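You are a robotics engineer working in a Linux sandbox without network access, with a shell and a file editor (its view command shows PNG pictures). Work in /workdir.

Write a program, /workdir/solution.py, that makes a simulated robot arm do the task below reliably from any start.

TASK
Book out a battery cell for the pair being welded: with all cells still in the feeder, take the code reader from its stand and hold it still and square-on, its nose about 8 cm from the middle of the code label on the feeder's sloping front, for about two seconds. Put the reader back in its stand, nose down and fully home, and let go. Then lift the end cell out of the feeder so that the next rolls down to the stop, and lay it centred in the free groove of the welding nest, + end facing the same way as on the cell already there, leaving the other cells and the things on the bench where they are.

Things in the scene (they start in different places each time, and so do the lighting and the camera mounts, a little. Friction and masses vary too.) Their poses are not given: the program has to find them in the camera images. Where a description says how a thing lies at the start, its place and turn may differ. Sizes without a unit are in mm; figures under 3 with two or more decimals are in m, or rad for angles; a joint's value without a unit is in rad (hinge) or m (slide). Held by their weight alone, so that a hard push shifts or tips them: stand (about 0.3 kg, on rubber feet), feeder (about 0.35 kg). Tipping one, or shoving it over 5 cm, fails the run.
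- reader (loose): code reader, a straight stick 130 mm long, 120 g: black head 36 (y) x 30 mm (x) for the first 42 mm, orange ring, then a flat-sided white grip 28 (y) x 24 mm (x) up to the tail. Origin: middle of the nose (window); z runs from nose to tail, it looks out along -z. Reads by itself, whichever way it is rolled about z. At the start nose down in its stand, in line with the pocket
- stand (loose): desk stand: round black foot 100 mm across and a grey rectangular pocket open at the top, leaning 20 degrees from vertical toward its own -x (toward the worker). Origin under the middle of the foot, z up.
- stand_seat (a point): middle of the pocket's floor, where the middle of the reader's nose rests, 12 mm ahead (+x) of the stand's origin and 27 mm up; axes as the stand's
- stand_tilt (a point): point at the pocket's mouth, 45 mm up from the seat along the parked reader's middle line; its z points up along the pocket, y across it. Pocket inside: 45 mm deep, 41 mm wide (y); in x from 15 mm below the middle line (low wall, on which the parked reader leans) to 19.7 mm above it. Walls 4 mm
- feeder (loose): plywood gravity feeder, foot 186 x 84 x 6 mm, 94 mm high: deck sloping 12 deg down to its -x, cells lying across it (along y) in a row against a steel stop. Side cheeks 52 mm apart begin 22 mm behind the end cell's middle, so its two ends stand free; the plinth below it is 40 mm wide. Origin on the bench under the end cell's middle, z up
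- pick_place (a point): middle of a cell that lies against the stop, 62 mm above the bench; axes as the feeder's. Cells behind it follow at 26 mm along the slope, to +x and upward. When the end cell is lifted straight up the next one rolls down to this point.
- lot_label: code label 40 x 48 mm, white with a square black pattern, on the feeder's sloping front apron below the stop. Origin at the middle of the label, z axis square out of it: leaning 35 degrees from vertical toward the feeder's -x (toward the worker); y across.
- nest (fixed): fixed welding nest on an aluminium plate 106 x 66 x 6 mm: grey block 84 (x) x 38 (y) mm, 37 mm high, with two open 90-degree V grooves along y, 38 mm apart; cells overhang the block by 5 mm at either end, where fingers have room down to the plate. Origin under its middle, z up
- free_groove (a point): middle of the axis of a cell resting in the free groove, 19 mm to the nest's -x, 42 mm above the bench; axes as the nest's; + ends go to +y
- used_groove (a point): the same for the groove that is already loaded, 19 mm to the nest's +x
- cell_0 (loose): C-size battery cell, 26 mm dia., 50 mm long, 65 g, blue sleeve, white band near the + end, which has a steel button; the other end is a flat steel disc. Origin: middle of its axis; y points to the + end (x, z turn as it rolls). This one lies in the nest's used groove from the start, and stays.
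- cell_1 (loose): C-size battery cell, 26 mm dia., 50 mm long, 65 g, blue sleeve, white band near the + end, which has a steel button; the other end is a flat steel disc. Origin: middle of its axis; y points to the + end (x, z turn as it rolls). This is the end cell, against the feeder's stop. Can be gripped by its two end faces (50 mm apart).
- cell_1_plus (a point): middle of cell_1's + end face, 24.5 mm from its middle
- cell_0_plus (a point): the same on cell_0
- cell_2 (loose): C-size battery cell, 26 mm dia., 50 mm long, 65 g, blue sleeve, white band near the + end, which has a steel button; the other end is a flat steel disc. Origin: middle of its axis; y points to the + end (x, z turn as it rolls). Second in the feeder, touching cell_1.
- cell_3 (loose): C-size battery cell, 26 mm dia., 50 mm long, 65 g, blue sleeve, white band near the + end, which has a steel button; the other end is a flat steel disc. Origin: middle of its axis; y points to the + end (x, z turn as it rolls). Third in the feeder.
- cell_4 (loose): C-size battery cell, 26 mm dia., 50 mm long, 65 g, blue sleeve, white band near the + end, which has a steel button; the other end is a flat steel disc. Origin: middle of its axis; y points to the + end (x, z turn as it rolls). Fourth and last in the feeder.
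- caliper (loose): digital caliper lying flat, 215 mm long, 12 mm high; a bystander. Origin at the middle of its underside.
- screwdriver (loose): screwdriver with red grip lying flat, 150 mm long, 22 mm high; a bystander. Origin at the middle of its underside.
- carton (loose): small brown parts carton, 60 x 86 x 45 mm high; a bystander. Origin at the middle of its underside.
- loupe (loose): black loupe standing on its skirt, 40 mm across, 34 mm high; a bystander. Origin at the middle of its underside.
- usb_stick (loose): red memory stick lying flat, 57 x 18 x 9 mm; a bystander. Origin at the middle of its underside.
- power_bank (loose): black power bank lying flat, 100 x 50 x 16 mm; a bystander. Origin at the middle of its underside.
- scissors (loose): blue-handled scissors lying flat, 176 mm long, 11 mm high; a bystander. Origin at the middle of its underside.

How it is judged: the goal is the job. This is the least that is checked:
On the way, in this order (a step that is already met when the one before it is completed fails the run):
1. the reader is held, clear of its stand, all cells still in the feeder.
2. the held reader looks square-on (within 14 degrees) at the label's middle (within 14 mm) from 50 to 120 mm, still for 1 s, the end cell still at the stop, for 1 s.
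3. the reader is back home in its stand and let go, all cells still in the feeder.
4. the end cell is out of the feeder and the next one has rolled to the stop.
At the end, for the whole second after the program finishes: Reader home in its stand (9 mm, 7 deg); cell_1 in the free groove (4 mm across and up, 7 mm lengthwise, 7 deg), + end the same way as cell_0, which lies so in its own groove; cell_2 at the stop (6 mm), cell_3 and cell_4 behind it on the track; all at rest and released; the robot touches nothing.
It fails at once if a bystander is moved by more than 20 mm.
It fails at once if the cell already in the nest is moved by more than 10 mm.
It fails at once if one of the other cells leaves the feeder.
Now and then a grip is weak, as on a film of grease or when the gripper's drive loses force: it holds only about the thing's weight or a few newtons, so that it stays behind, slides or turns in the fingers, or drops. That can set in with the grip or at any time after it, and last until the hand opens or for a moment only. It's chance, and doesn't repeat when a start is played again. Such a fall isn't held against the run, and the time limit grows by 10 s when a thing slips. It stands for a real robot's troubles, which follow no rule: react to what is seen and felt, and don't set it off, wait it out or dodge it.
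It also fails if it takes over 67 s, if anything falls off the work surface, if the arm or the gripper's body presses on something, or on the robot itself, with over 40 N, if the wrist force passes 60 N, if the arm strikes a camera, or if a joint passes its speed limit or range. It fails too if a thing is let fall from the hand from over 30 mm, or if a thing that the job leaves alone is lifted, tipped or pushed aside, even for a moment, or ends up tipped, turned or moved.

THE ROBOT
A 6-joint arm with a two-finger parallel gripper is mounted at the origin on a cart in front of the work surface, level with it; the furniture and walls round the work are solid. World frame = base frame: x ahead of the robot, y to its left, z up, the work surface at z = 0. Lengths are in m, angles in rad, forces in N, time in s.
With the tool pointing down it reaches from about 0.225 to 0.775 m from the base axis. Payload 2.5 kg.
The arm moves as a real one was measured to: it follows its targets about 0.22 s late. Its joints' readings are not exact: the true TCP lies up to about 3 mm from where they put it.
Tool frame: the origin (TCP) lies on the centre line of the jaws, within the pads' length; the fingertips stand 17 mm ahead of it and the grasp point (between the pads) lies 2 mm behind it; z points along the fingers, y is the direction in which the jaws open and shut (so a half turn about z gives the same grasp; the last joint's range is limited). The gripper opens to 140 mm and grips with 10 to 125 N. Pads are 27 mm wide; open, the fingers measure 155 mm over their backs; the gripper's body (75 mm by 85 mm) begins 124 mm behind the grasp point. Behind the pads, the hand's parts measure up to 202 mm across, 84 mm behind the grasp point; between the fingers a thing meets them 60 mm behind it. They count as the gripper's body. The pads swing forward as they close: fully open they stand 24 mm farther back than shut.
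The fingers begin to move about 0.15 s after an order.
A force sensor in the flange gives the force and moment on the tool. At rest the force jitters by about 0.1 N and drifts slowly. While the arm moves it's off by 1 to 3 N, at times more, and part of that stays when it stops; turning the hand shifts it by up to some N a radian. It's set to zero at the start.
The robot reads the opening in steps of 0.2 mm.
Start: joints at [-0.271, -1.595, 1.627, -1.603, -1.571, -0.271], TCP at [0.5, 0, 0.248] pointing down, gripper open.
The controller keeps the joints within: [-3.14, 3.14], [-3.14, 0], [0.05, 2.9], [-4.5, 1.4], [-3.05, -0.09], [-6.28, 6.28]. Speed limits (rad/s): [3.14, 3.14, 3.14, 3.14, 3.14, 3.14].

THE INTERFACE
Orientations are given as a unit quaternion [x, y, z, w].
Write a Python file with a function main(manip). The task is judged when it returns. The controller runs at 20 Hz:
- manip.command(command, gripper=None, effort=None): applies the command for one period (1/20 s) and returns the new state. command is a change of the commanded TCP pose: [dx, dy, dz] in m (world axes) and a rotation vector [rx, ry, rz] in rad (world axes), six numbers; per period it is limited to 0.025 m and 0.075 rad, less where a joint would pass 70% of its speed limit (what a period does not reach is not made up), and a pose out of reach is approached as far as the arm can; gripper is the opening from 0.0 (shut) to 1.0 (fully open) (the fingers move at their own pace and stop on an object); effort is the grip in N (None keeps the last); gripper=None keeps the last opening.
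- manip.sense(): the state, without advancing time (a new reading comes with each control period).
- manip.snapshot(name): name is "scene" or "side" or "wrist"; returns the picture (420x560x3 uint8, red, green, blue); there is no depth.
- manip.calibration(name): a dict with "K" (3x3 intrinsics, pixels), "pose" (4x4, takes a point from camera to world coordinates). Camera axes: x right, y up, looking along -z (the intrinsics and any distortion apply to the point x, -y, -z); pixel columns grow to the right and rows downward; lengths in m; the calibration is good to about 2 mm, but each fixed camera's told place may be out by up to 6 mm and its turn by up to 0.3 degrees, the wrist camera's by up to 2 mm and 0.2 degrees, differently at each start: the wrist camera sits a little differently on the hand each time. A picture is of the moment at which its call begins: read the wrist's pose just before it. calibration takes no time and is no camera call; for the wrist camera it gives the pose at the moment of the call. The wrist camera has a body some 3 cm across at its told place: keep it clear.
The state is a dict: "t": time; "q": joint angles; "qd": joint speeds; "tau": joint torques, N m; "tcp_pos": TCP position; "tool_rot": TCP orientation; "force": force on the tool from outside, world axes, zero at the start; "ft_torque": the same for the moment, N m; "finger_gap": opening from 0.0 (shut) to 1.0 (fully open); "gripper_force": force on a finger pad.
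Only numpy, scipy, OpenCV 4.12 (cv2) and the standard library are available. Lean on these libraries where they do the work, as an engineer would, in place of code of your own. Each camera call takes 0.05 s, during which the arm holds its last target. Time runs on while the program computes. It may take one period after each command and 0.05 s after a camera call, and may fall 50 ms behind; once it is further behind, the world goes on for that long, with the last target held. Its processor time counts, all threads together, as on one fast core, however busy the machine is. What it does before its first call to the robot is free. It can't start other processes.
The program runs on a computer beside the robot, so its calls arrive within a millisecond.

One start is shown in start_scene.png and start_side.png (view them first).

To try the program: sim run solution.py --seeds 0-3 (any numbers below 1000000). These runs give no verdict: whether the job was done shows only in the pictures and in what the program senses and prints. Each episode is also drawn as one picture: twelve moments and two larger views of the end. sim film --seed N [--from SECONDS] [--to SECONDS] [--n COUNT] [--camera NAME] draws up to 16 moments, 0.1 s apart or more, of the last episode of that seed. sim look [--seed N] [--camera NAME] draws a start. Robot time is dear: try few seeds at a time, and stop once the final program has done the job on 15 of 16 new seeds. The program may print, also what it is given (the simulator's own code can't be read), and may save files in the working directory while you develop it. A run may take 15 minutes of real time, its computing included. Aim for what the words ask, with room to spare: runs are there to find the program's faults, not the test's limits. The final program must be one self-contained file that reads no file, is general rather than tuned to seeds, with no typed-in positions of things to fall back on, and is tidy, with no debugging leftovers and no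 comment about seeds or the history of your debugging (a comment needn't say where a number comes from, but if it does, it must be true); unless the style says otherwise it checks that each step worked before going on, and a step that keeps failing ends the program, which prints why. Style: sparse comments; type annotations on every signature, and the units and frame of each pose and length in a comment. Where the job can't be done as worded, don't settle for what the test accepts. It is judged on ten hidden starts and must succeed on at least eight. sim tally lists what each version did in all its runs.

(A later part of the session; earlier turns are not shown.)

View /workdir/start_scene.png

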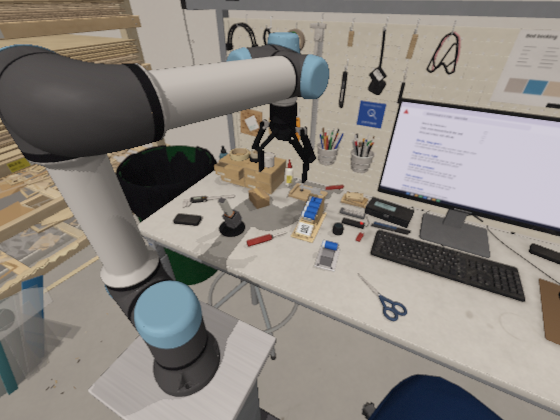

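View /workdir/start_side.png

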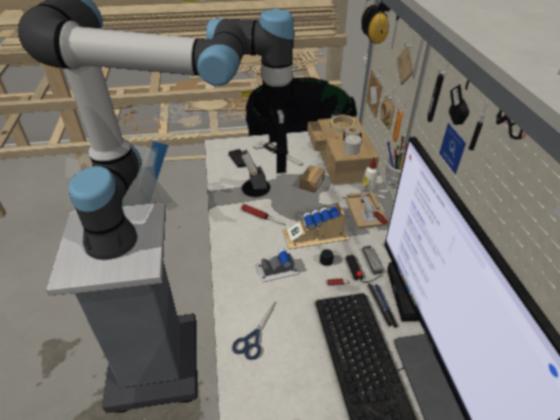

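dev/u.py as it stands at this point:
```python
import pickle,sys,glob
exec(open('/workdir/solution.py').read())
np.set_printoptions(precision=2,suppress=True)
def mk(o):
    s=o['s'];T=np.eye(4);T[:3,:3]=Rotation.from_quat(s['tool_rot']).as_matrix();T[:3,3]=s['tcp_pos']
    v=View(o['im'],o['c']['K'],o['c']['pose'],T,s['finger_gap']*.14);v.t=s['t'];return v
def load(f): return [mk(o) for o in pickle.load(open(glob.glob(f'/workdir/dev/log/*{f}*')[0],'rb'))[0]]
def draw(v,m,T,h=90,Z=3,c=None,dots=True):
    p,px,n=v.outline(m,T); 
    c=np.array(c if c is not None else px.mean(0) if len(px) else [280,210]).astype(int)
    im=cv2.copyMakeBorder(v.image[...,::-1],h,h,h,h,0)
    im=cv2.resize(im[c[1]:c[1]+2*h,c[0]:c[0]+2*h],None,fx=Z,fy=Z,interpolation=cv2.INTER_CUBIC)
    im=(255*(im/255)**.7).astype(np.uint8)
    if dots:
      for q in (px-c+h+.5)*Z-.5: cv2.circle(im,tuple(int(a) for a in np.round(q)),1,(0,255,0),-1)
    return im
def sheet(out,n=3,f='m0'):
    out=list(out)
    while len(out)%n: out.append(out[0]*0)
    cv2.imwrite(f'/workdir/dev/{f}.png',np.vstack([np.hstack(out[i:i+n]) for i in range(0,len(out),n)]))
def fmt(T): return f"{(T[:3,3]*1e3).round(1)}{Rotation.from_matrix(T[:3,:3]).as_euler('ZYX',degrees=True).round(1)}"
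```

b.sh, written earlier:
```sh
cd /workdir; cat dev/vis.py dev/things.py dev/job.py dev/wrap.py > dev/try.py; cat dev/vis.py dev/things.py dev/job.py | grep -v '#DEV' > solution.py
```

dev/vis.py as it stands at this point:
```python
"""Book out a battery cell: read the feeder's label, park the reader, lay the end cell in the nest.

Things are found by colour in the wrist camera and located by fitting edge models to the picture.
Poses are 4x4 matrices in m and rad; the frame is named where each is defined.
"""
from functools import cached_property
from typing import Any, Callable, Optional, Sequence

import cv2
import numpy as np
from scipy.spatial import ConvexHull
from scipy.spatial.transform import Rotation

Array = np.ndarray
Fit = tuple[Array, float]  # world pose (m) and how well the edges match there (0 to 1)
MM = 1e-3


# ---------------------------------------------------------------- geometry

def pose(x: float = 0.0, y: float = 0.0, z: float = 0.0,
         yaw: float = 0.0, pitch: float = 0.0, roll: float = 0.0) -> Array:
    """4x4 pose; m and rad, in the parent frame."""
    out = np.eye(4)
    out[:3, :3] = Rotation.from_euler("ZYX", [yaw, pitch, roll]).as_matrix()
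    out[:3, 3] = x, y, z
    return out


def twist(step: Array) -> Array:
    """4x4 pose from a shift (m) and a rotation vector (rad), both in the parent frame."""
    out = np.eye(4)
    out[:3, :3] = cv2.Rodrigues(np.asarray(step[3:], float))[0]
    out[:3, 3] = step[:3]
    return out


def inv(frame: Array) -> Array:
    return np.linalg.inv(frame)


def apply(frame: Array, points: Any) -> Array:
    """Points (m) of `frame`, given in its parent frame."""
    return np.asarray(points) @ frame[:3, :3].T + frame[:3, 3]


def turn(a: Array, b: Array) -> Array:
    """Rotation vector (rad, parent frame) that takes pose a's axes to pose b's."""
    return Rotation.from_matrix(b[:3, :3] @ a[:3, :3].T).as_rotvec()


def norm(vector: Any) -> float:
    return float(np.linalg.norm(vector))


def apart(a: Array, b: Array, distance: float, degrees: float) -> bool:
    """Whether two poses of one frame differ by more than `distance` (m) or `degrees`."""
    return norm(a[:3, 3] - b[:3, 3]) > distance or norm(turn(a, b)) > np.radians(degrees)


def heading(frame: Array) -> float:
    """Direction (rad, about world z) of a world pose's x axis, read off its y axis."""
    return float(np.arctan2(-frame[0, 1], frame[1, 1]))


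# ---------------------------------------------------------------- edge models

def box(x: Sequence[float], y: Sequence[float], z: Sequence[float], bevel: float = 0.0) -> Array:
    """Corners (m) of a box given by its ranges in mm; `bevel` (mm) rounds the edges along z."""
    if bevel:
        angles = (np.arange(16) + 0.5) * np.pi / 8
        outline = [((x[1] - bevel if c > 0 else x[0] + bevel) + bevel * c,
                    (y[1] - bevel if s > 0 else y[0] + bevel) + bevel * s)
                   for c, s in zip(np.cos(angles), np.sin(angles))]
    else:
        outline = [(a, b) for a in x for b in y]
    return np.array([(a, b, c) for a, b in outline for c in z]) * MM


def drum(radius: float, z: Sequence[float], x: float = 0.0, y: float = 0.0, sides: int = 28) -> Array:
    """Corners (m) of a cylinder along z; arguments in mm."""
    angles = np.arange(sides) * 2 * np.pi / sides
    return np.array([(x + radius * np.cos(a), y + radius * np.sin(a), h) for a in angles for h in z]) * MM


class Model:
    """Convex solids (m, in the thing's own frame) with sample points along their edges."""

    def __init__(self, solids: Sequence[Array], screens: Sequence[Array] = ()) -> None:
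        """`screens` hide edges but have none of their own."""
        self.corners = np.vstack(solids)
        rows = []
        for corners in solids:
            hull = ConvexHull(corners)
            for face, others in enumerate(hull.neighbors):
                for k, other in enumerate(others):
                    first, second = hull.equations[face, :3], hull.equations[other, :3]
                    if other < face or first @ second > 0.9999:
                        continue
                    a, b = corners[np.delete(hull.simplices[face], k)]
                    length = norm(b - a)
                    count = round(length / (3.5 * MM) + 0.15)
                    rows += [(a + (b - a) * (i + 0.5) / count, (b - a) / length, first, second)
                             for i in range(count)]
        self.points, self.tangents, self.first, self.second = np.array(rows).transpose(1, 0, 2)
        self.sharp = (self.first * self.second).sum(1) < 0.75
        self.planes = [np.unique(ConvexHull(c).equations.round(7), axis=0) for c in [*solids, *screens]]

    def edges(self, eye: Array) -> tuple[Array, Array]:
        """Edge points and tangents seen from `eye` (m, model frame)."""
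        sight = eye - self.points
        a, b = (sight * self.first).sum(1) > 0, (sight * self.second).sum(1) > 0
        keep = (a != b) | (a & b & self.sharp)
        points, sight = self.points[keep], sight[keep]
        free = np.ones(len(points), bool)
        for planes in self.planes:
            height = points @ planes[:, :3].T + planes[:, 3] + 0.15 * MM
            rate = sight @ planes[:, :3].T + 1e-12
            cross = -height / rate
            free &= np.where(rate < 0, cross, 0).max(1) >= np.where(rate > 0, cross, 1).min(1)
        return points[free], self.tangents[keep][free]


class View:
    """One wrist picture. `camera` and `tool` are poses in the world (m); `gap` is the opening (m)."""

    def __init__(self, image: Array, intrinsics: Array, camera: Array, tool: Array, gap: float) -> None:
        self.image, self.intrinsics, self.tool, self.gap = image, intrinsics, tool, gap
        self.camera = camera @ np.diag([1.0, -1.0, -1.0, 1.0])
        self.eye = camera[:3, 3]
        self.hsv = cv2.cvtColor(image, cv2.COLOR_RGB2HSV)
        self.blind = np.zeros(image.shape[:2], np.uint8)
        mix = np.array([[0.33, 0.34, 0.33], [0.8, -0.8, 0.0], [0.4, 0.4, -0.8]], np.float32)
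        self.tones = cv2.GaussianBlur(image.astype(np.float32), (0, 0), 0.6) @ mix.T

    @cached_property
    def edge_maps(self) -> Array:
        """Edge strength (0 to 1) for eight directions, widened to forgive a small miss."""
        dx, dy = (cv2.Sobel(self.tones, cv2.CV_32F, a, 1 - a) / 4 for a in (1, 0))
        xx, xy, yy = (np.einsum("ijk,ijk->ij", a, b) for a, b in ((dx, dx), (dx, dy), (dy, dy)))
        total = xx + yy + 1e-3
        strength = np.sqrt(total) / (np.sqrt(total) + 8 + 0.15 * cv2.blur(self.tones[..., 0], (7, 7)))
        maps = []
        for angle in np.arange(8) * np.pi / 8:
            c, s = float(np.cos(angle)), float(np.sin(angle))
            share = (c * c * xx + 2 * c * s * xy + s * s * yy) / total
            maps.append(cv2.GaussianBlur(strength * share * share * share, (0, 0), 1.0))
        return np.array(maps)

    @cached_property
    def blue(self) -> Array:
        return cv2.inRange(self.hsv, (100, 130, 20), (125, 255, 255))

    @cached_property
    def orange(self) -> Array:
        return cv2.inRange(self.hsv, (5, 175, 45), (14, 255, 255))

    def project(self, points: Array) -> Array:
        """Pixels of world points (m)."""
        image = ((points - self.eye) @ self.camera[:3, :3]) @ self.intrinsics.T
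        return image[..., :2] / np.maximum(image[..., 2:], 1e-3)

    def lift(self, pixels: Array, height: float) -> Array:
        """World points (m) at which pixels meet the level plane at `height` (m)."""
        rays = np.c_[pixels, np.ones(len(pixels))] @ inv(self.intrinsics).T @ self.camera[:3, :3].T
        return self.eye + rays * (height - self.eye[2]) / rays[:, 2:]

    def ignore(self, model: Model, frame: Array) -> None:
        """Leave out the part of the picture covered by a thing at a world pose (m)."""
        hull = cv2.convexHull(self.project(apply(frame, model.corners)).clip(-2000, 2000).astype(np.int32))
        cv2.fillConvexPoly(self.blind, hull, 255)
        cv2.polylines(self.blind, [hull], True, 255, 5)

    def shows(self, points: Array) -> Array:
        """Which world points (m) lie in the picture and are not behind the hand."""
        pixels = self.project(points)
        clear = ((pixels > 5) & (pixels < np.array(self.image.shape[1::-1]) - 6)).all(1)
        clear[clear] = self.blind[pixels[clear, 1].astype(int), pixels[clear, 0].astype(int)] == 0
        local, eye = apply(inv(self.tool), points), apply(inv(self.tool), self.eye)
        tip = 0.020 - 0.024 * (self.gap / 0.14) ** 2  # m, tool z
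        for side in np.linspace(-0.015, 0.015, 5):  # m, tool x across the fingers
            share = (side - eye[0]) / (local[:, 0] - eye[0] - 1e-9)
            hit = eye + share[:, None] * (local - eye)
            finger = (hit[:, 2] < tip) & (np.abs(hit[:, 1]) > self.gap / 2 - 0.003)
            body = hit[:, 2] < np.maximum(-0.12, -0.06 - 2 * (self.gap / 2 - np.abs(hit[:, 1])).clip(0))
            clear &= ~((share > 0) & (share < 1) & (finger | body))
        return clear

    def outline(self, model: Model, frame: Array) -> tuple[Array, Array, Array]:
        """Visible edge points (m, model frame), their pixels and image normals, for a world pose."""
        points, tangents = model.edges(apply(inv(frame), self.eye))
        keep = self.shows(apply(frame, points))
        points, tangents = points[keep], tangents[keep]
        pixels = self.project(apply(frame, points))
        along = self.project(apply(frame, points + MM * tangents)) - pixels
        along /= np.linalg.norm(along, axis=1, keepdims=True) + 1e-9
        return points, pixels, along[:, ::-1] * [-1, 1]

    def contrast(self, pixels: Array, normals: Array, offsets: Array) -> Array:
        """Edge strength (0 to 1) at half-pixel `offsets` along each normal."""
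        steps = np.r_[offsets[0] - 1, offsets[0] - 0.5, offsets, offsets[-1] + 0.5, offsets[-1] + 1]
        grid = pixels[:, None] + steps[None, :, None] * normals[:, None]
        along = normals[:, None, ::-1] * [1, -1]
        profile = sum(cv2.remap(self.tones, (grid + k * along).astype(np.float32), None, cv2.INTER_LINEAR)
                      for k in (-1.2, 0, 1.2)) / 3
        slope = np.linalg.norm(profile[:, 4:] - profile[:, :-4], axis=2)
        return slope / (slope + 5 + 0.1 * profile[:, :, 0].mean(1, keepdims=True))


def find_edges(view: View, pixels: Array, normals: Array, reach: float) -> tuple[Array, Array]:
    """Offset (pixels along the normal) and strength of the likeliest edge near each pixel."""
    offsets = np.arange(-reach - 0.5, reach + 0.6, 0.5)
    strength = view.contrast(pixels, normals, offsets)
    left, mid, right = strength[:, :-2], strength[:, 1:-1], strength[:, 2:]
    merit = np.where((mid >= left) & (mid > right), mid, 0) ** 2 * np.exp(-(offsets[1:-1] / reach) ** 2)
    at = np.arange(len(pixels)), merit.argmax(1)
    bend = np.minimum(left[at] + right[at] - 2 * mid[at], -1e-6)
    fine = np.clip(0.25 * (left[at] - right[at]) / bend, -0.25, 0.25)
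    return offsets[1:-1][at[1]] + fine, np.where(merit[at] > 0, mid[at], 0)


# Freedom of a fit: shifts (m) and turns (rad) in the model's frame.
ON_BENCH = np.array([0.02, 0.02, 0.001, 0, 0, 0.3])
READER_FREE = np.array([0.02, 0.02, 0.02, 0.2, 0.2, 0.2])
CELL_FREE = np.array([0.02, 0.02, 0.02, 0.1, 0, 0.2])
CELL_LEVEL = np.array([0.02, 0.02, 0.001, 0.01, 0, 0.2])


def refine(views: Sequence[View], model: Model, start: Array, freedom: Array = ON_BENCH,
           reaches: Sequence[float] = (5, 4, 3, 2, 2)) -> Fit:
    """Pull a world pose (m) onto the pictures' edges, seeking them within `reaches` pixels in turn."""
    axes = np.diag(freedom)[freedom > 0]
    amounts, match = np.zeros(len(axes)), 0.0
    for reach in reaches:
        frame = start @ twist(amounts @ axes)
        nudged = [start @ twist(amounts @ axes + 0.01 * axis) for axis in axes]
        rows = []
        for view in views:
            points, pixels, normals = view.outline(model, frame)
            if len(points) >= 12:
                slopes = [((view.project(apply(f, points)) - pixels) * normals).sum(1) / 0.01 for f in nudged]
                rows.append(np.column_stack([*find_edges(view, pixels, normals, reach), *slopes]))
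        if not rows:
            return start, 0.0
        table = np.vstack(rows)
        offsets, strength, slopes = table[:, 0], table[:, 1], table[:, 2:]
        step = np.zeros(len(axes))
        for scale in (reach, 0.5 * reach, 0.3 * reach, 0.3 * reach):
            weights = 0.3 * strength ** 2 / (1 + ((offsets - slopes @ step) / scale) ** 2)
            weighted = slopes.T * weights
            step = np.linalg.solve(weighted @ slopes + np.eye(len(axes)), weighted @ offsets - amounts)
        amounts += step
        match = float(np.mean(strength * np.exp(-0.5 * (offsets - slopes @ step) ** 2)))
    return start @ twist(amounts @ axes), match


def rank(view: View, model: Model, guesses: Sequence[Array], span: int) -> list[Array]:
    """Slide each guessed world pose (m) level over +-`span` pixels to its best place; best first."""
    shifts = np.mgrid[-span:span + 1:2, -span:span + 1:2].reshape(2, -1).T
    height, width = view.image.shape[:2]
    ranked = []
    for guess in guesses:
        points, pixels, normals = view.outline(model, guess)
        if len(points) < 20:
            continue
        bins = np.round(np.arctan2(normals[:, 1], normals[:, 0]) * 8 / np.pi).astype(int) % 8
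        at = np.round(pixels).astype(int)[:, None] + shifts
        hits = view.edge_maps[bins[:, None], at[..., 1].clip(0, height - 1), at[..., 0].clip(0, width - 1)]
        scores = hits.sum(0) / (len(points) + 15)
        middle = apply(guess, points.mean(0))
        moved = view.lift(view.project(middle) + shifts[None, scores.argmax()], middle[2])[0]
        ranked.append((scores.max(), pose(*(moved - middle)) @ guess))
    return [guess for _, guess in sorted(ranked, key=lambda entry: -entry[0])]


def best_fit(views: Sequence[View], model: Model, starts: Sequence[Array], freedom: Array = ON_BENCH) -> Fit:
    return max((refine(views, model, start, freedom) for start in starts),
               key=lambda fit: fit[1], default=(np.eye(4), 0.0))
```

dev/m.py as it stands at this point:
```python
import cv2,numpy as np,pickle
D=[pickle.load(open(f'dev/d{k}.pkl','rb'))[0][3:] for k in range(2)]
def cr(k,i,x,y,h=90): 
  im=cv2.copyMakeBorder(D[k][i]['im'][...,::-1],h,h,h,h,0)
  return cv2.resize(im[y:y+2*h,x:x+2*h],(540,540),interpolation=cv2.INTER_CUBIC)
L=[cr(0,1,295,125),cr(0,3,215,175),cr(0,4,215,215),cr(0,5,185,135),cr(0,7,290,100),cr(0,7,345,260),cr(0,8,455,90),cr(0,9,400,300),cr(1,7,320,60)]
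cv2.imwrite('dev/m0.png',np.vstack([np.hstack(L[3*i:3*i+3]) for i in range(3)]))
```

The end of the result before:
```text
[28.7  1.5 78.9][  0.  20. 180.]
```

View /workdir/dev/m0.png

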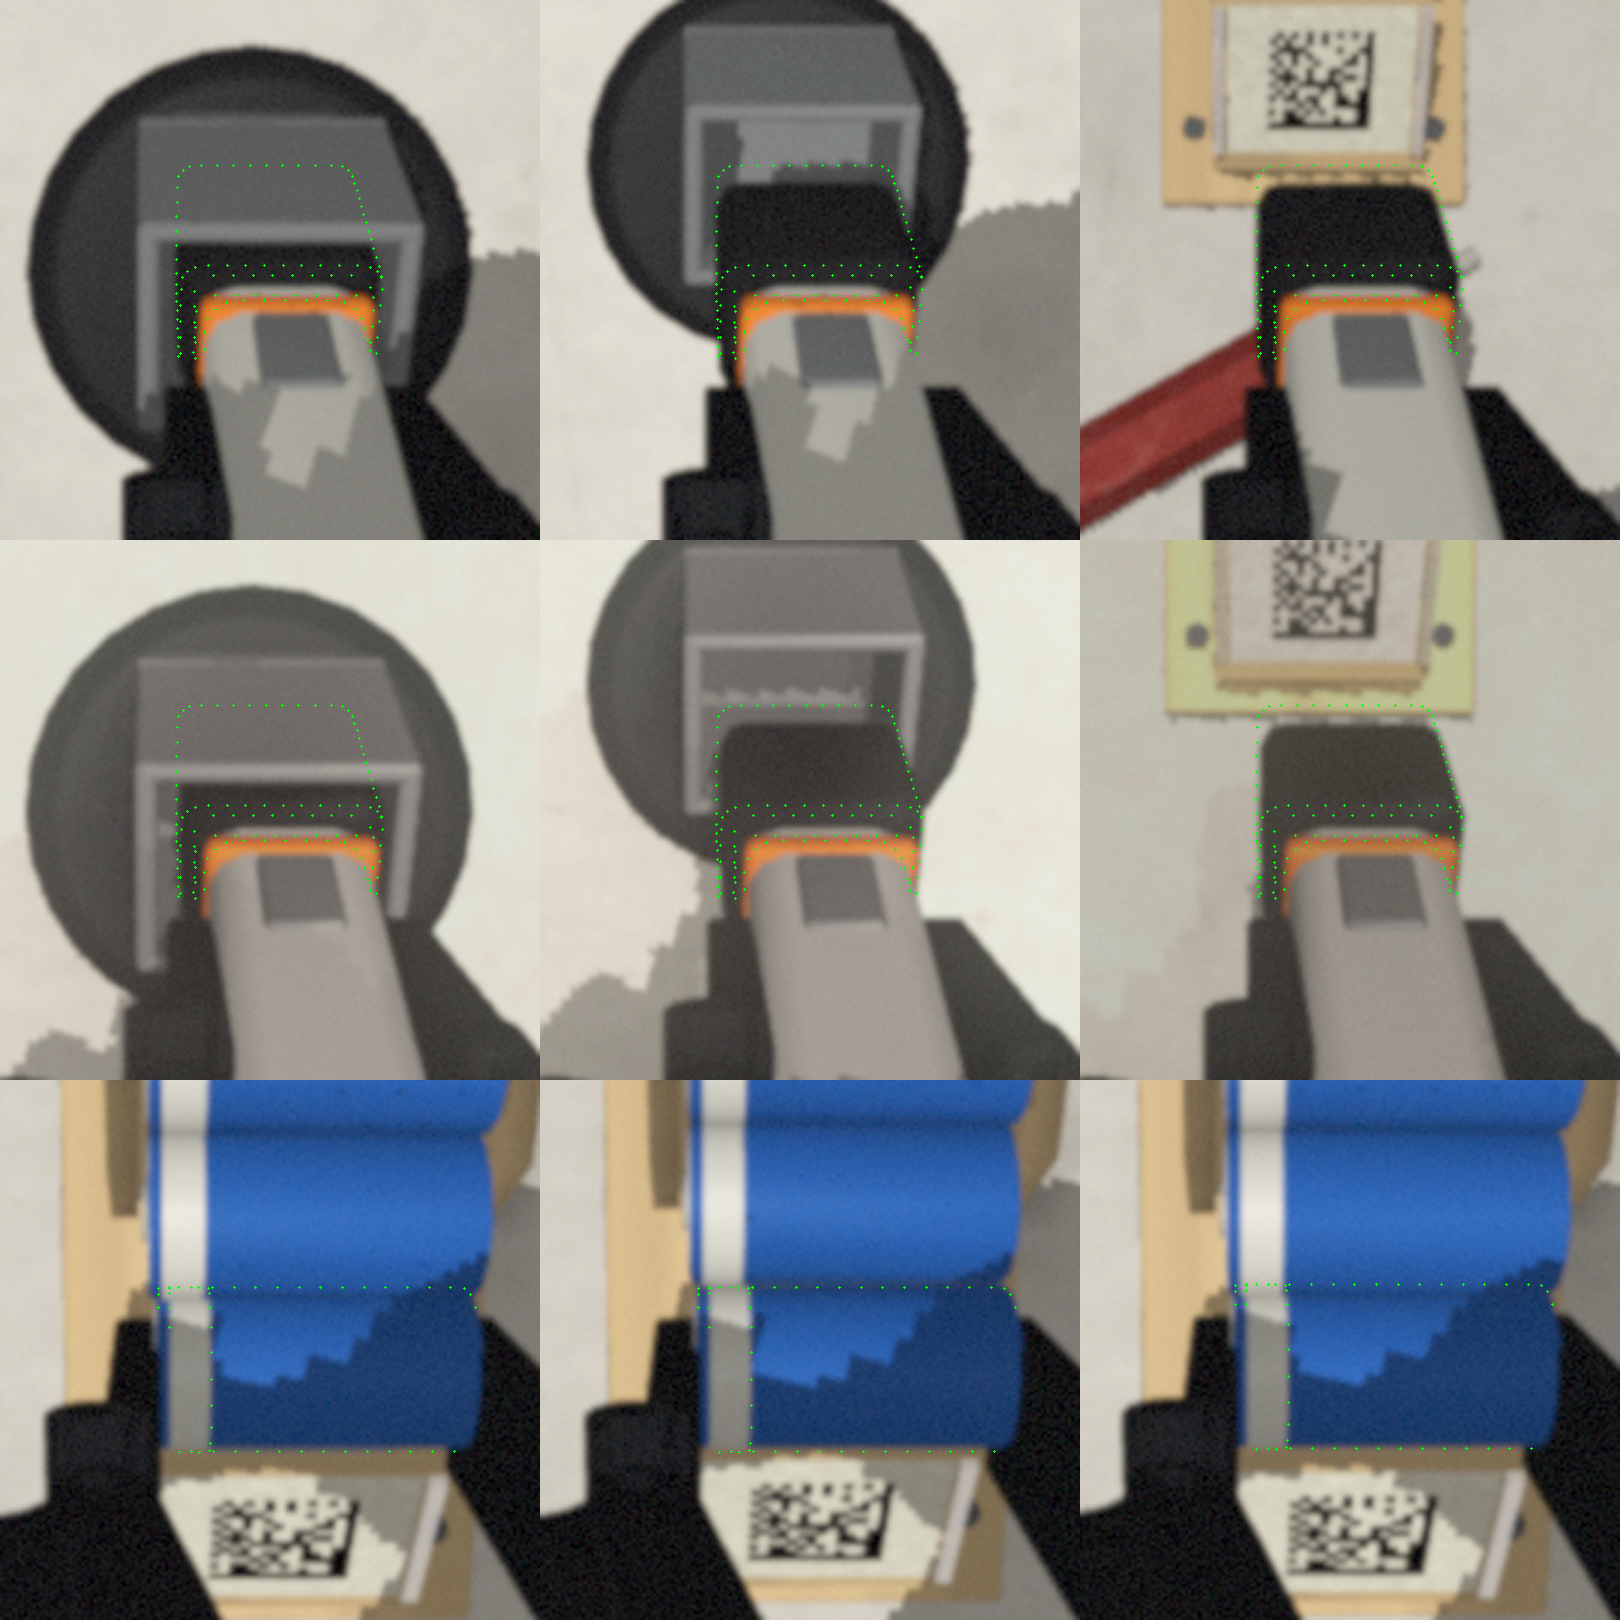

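```bash
cd /workdir; python3 - <<'E'
s=open('dev/vis.py').read()
s=s.replace("np.abs(hit[:, 1]) > self.gap / 2 - 0.003)","np.abs(hit[:, 1]) > self.gap / 2 + 0.003)")
s=s.replace('''            body = hit[:, 2] < np.maximum(-0.12, -0.06 - 2 * (self.gap / 2 - np.abs(hit[:, 1])).clip(0))
''','''            body = hit[:, 2] < np.maximum(-0.12, -0.07 - 2 * (self.gap / 2 - np.abs(hit[:, 1])).clip(0))
''')
s=s.replace('''def drum(''','''def pebble(x: float, y: float, z: Sequence[float], radius: float) -> Array:
    """Corners (m) of a box rounded all over; half-widths, z range and `radius` in mm."""
    return np.vstack([box((inset - x, x - inset), (inset - y, y - inset), (z[0] + end, z[1] - end), radius - inset)
                      for angle in np.radians((0, 30, 60, 80))
                      for inset, end in [radius * (1 - np.array([np.cos(angle), np.sin(angle)]))]])


def drum(''')
s=s.replace('''        angles = (np.arange(16) + 0.5) * np.pi / 8
        outline = [((x[1] - bevel if c > 0 else x[0] + bevel) + bevel * c,
                    (y[1] - bevel if s > 0 else y[0] + bevel) + bevel * s)
                   for c, s in zip(np.cos(angles), np.sin(angles))]''','''        outline = [(x[i] + bevel * (1 - 2 * i) * (1 - np.cos(a)), y[j] + bevel * (1 - 2 * j) * (1 - np.sin(a)))
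                   for i in (0, 1) for j in (0, 1) for a in np.radians((0, 30, 60, 90))]''')
open('dev/vis.py','w').write(s)
E
sh dev/b.sh; cat > dev/t5.py <<'E'
from u import *
G=dict(hr=5.,hz0=0.,hz1=42.,rx=13.,ry=15.,r0=45.,r1=49.,rb=2.,gr=5.,gz0=38.,gz1=130.,cx=10.5,cy=12.5,cz=130.,b0=54.,b1=68.,by=6.5,bx=13.)
def sol(g): return [pebble(15,18,(g['hz0'],g['hz1']),g['hr']),box((-g['rx'],g['rx']),(-g['ry'],g['ry']),(g['r0'],g['r1']),g['rb']),pebble(12,14,(g['gz0'],g['gz1']),g['gr']),
  box((-g['cx'],g['cx']),(-g['cy'],g['cy']),(g['cz']-.3,g['cz'])),box((g['bx']-.3,g['bx']),(-g['by'],g['by']),(g['b0'],g['b1']))]
S=[]
for f in('bc35','3d7f'):
    V=load(f); st=find_stand(V[3])[0]; v=V[5]
    v.ignore(READER,st@SEAT); st2,m=refine([v],STAND,st); print(fmt(inv(st)@st2),m); v.blind[:]=0
    H=inv(v.tool)@st2@SEAT; print(fmt(H))
    S+=[(V[i],V[i].tool@H,0) for i in (7,8)]
    S+=[(V[3],refine([V[3]],STAND,st)[0]@SEAT,1)]
for k,P,ids in((0,pose(.450,-.134,0,np.radians(-13.3)),(3,4,8,9)),(1,pose(.440,.232,0,np.radians(13.1)),(6,))):
    V=[mk(o) for o in pickle.load(open(f'dev/d{k}.pkl','rb'))[0][3:13]]
    S+=[(V[i],refine([V[i]],STAND,refine([V[i]],PARKED,P)[0])[0]@SEAT,1) for i in ids]
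FR=np.array([.0002,.001,.0002,.003,.003,.003])
def mods(g): s=sol(g); return Model(s),Model(s[1:],[s[0]])
def ev(g):
    m=mods(g); r=[]
    for v,T,k in S:
        if not k: T=refine([v],m[k],T,np.array([0,.002,0,0,0,0]),(3,))[0]
        p,px,n=v.outline(m[k],T);o,s=find_edges(v,px,n,3); r.append(np.sum(s*np.exp(-.5*(o/1.2)**2)-.3))
    return np.mean(r)
for st in (2,1,1,.5):
    b=ev(G)
    for k in G:
        if k in('hz0','gz1'): continue
        for d in(st,-st):
            ok=False
            while True:
                g=dict(G);g[k]+=d
                try: e=ev(g)
                except Exception: break
                if e>b+.05: b=e;G.update(g);ok=True
                else: break
            if ok: break
    print(b,G,flush=True)
m=mods(G)
sheet([draw(v,m[k],T,h=130 if not k else 65,Z=2 if not k else 4) for v,T,k in S],4)
E
OMP_NUM_THREADS=1 python3 dev/t5.py
```

View /workdir/dev/m0.png

```text
[ 0.4 -0.4  0.2][-0.1  0.   0. ] 0.7298293168761436
[28.7  0.4 78.9][  0.   19.3 179.9]
[ 0.2 -0.1  0.2][-0.1  0.   0. ] 0.6610809631245393
[28.9  0.2 78. ][  0.1  19.2 179.8]
24.866031321440992 {'hr': 3.0, 'hz0': 0.0, 'hz1': 46.0, 'rx': 13.0, 'ry': 15.0, 'r0': 47.0, 'r1': 51.0, 'rb': 4.0, 'gr': 5.0, 'gz0': 38.0, 'gz1': 130.0, 'cx': 12.5, 'cy': 12.5, 'cz': 130.0, 'b0': 56.0, 'b1': 68.0, 'by': 6.5, 'bx': 13.0}
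29.801927428870865 {'hr': 3.0, 'hz0': 0.0, 'hz1': 46.0, 'rx': 13.0, 'ry': 15.0, 'r0': 50.0, 'r1': 51.0, 'rb': 3.0, 'gr': 5.0, 'gz0': 38.0, 'gz1': 130.0, 'cx': 11.5, 'cy': 12.5, 'cz': 130.0, 'b0': 56.0, 'b1': 68.0, 'by': 6.5, 'bx': 12.0}
30.144228261167008 {'hr': 3.0, 'hz0': 0.0, 'hz1': 45.0, 'rx': 13.0, 'ry': 15.0, 'r0': 50.0, 'r1': 51.0, 'rb': 3.0, 'gr': 5.0, 'gz0': 38.0, 'gz1': 130.0, 'cx': 11.5, 'cy': 12.5, 'cz': 130.0, 'b0': 55.0, 'b1': 69.0, 'by': 6.5, 'bx': 12.0}
31.632836521983993 {'hr': 3.5, 'hz0': 0.0, 'hz1': 45.5, 'rx': 13.0, 'ry': 15.0, 'r0': 50.5, 'r1': 51.0, 'rb': 3.0, 'gr': 5.5, 'gz0': 38.5, 'gz1': 130.0, 'cx': 12.0, 'cy': 12.0, 'cz': 130.0, 'b0': 55.0, 'b1': 69.0, 'by': 6.5, 'bx': 12.0}
```

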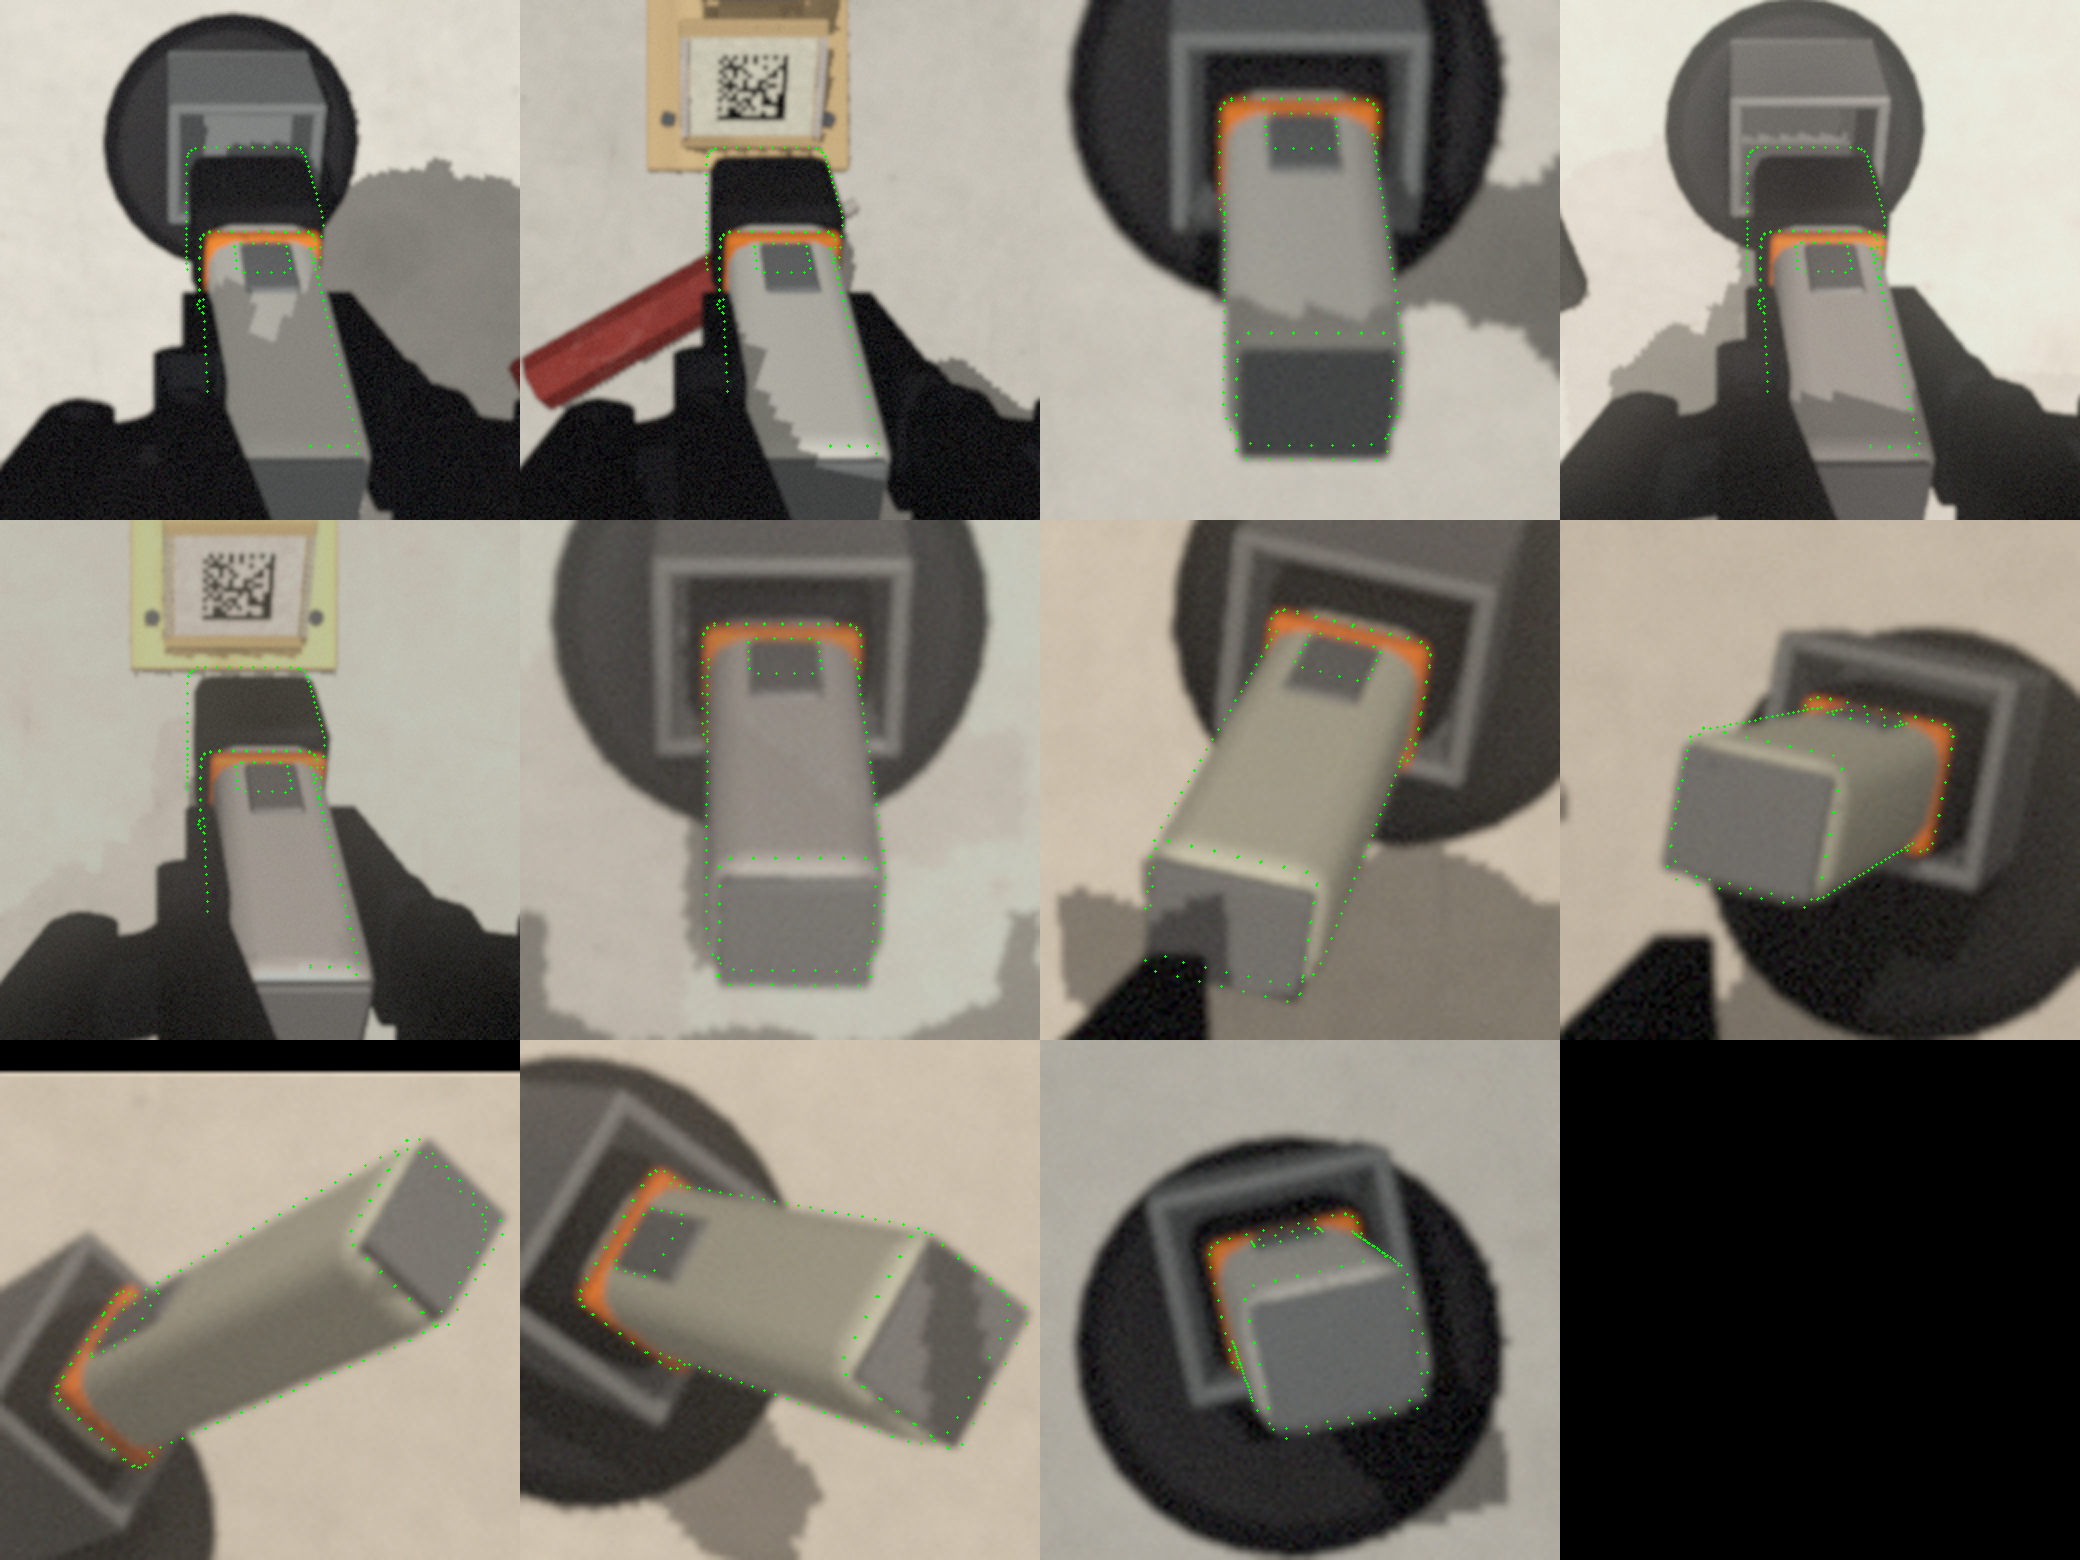

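```bash
cd /workdir; cat > dev/t5.py <<'E'
from u import *
from multiprocessing import Pool
G=dict(dx=-1.,dz=0.,foot=5.,pz=-4.,hr=4.,hz1=42.,rx=13.,ry=15.,r0=47.,r1=50.,rb=3.,gr=5.,gx=12.,gy=14.,gz0=38.,gz1=130.,cx=10.5,cy=12.5,cz=131.,b0=54.,b1=73.,by=6.5,bx=13.)
def sol(g): return [pebble(15,18,(0,g['hz1']),g['hr']),box((-g['rx'],g['rx']),(-g['ry'],g['ry']),(g['r0'],g['r1']),g['rb']),pebble(g['gx'],g['gy'],(g['gz0'],g['gz1']),g['gr']),
  box((-g['cx'],g['cx']),(-g['cy'],g['cy']),(g['cz']-.3,g['cz'])),box((g['bx']-.3,g['bx']),(-g['by'],g['by']),(g['b0'],g['b1']))]
def mods(g):
    s=sol(g);O=SEAT@pose(g['dx']*MM,0,g['dz']*MM)
    return Model(s),Model([drum(50,(0,g['foot']),sides=48),*placed(SEAT,[box((-19,23.7),(-24.5,24.5),(g['pz'],45)),box((-15,19.7),(-20.5,20.5),(45,45.1))]),*placed(O,s[1:])])
S=[]
for f in('bc35','3d7f'):
    V=load(f); st=find_stand(V[3])[0]; v=V[5]
    H=pose(-.002,.0015)@inv(v.tool)@st@SEAT
    S+=[[V[i],V[i].tool@H,0] for i in (8,)]
    S+=[[V[3],st,1],[V[5],st,1]]
for k,P,ids in((0,pose(.450,-.134,0,np.radians(-13.3)),(3,4,8,9)),(1,pose(.440,.232,0,np.radians(13.1)),(6,7))):
    V=[mk(o) for o in pickle.load(open(f'dev/d{k}.pkl','rb'))[0][3:13]]
    S+=[[V[i],refine([V[i]],PARKED,P)[0],1] for i in ids]
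FR=[np.array([.002,.002,.002,.003,.01,.003]),ON_BENCH*[1,1,2,1,1,1]]
def ev(a):
    g,Ts=a
    try: m=mods(g)
    except Exception: return -1e9,None
    r=[];N=[]
    for (v,_,k),T in zip(S,Ts):
        T=refine([v],m[k],T,FR[k],(4,3,2))[0];N.append(T)
        p,px,n=v.outline(m[k],T);o,s=find_edges(v,px,n,3); r.append(np.sum(s*np.exp(-.5*(o/1.0)**2)-.4))
    return np.mean(r),N
Ts=[s[1] for s in S]
with Pool(4) as P:
  for st in (1,1,.5,.5):
    b,Ts=ev((G,Ts)); b,_=ev((G,Ts))
    for k in G:
        c=[{**G,k:G[k]+d*st} for d in(-2,-1,1,2)];r=[x[0] for x in P.map(ev,[(g,Ts) for g in c])]
        if max(r)>b+.1: b=max(r);G=c[int(np.argmax(r))]
    print(b,G,flush=True)
m=mods(G)
sheet([draw(v,m[k],T,h=130 if v.gap<.04 else 87,Z=2 if v.gap<.04 else 3)[:520,:520] for (v,_,k),T in zip(S,ev((G,Ts))[1])],4)
E
OMP_NUM_THREADS=1 python3 dev/t5.py
```

View /workdir/dev/m0.png

```text
68.06676919375924 {'dx': -1.0, 'dz': 0.0, 'foot': 4.0, 'pz': -4.0, 'hr': 5.0, 'hz1': 40.0, 'rx': 13.0, 'ry': 15.0, 'r0': 49.0, 'r1': 50.0, 'rb': 3.0, 'gr': 6.0, 'gx': 12.0, 'gy': 14.0, 'gz0': 39.0, 'gz1': 132.0, 'cx': 10.5, 'cy': 12.5, 'cz': 131.0, 'b0': 55.0, 'b1': 75.0, 'by': 6.5, 'bx': 13.0}
70.35316392881786 {'dx': -1.0, 'dz': 0.0, 'foot': 4.0, 'pz': -3.0, 'hr': 5.0, 'hz1': 40.0, 'rx': 13.0, 'ry': 15.0, 'r0': 49.0, 'r1': 50.0, 'rb': 3.0, 'gr': 6.0, 'gx': 12.0, 'gy': 14.0, 'gz0': 39.0, 'gz1': 133.0, 'cx': 10.5, 'cy': 12.5, 'cz': 131.0, 'b0': 55.0, 'b1': 77.0, 'by': 6.5, 'bx': 13.0}
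72.05084523518417 {'dx': -1.0, 'dz': 0.0, 'foot': 4.0, 'pz': -3.0, 'hr': 5.0, 'hz1': 40.0, 'rx': 13.5, 'ry': 15.0, 'r0': 49.5, 'r1': 50.0, 'rb': 3.5, 'gr': 6.0, 'gx': 12.0, 'gy': 14.0, 'gz0': 39.0, 'gz1': 133.0, 'cx': 10.5, 'cy': 12.5, 'cz': 131.0, 'b0': 55.0, 'b1': 77.5, 'by': 6.5, 'bx': 13.0}
72.87060647953676 {'dx': -1.0, 'dz': 0.0, 'foot': 4.0, 'pz': -3.0, 'hr': 5.5, 'hz1': 41.0, 'rx': 13.5, 'ry': 15.0, 'r0': 50.5, 'r1': 50.0, 'rb': 2.5, 'gr': 6.0, 'gx': 12.0, 'gy': 14.0, 'gz0': 39.0, 'gz1': 133.0, 'cx': 10.5, 'cy': 12.5, 'cz': 131.0, 'b0': 55.0, 'b1': 77.5, 'by': 6.5, 'bx': 13.0}
```

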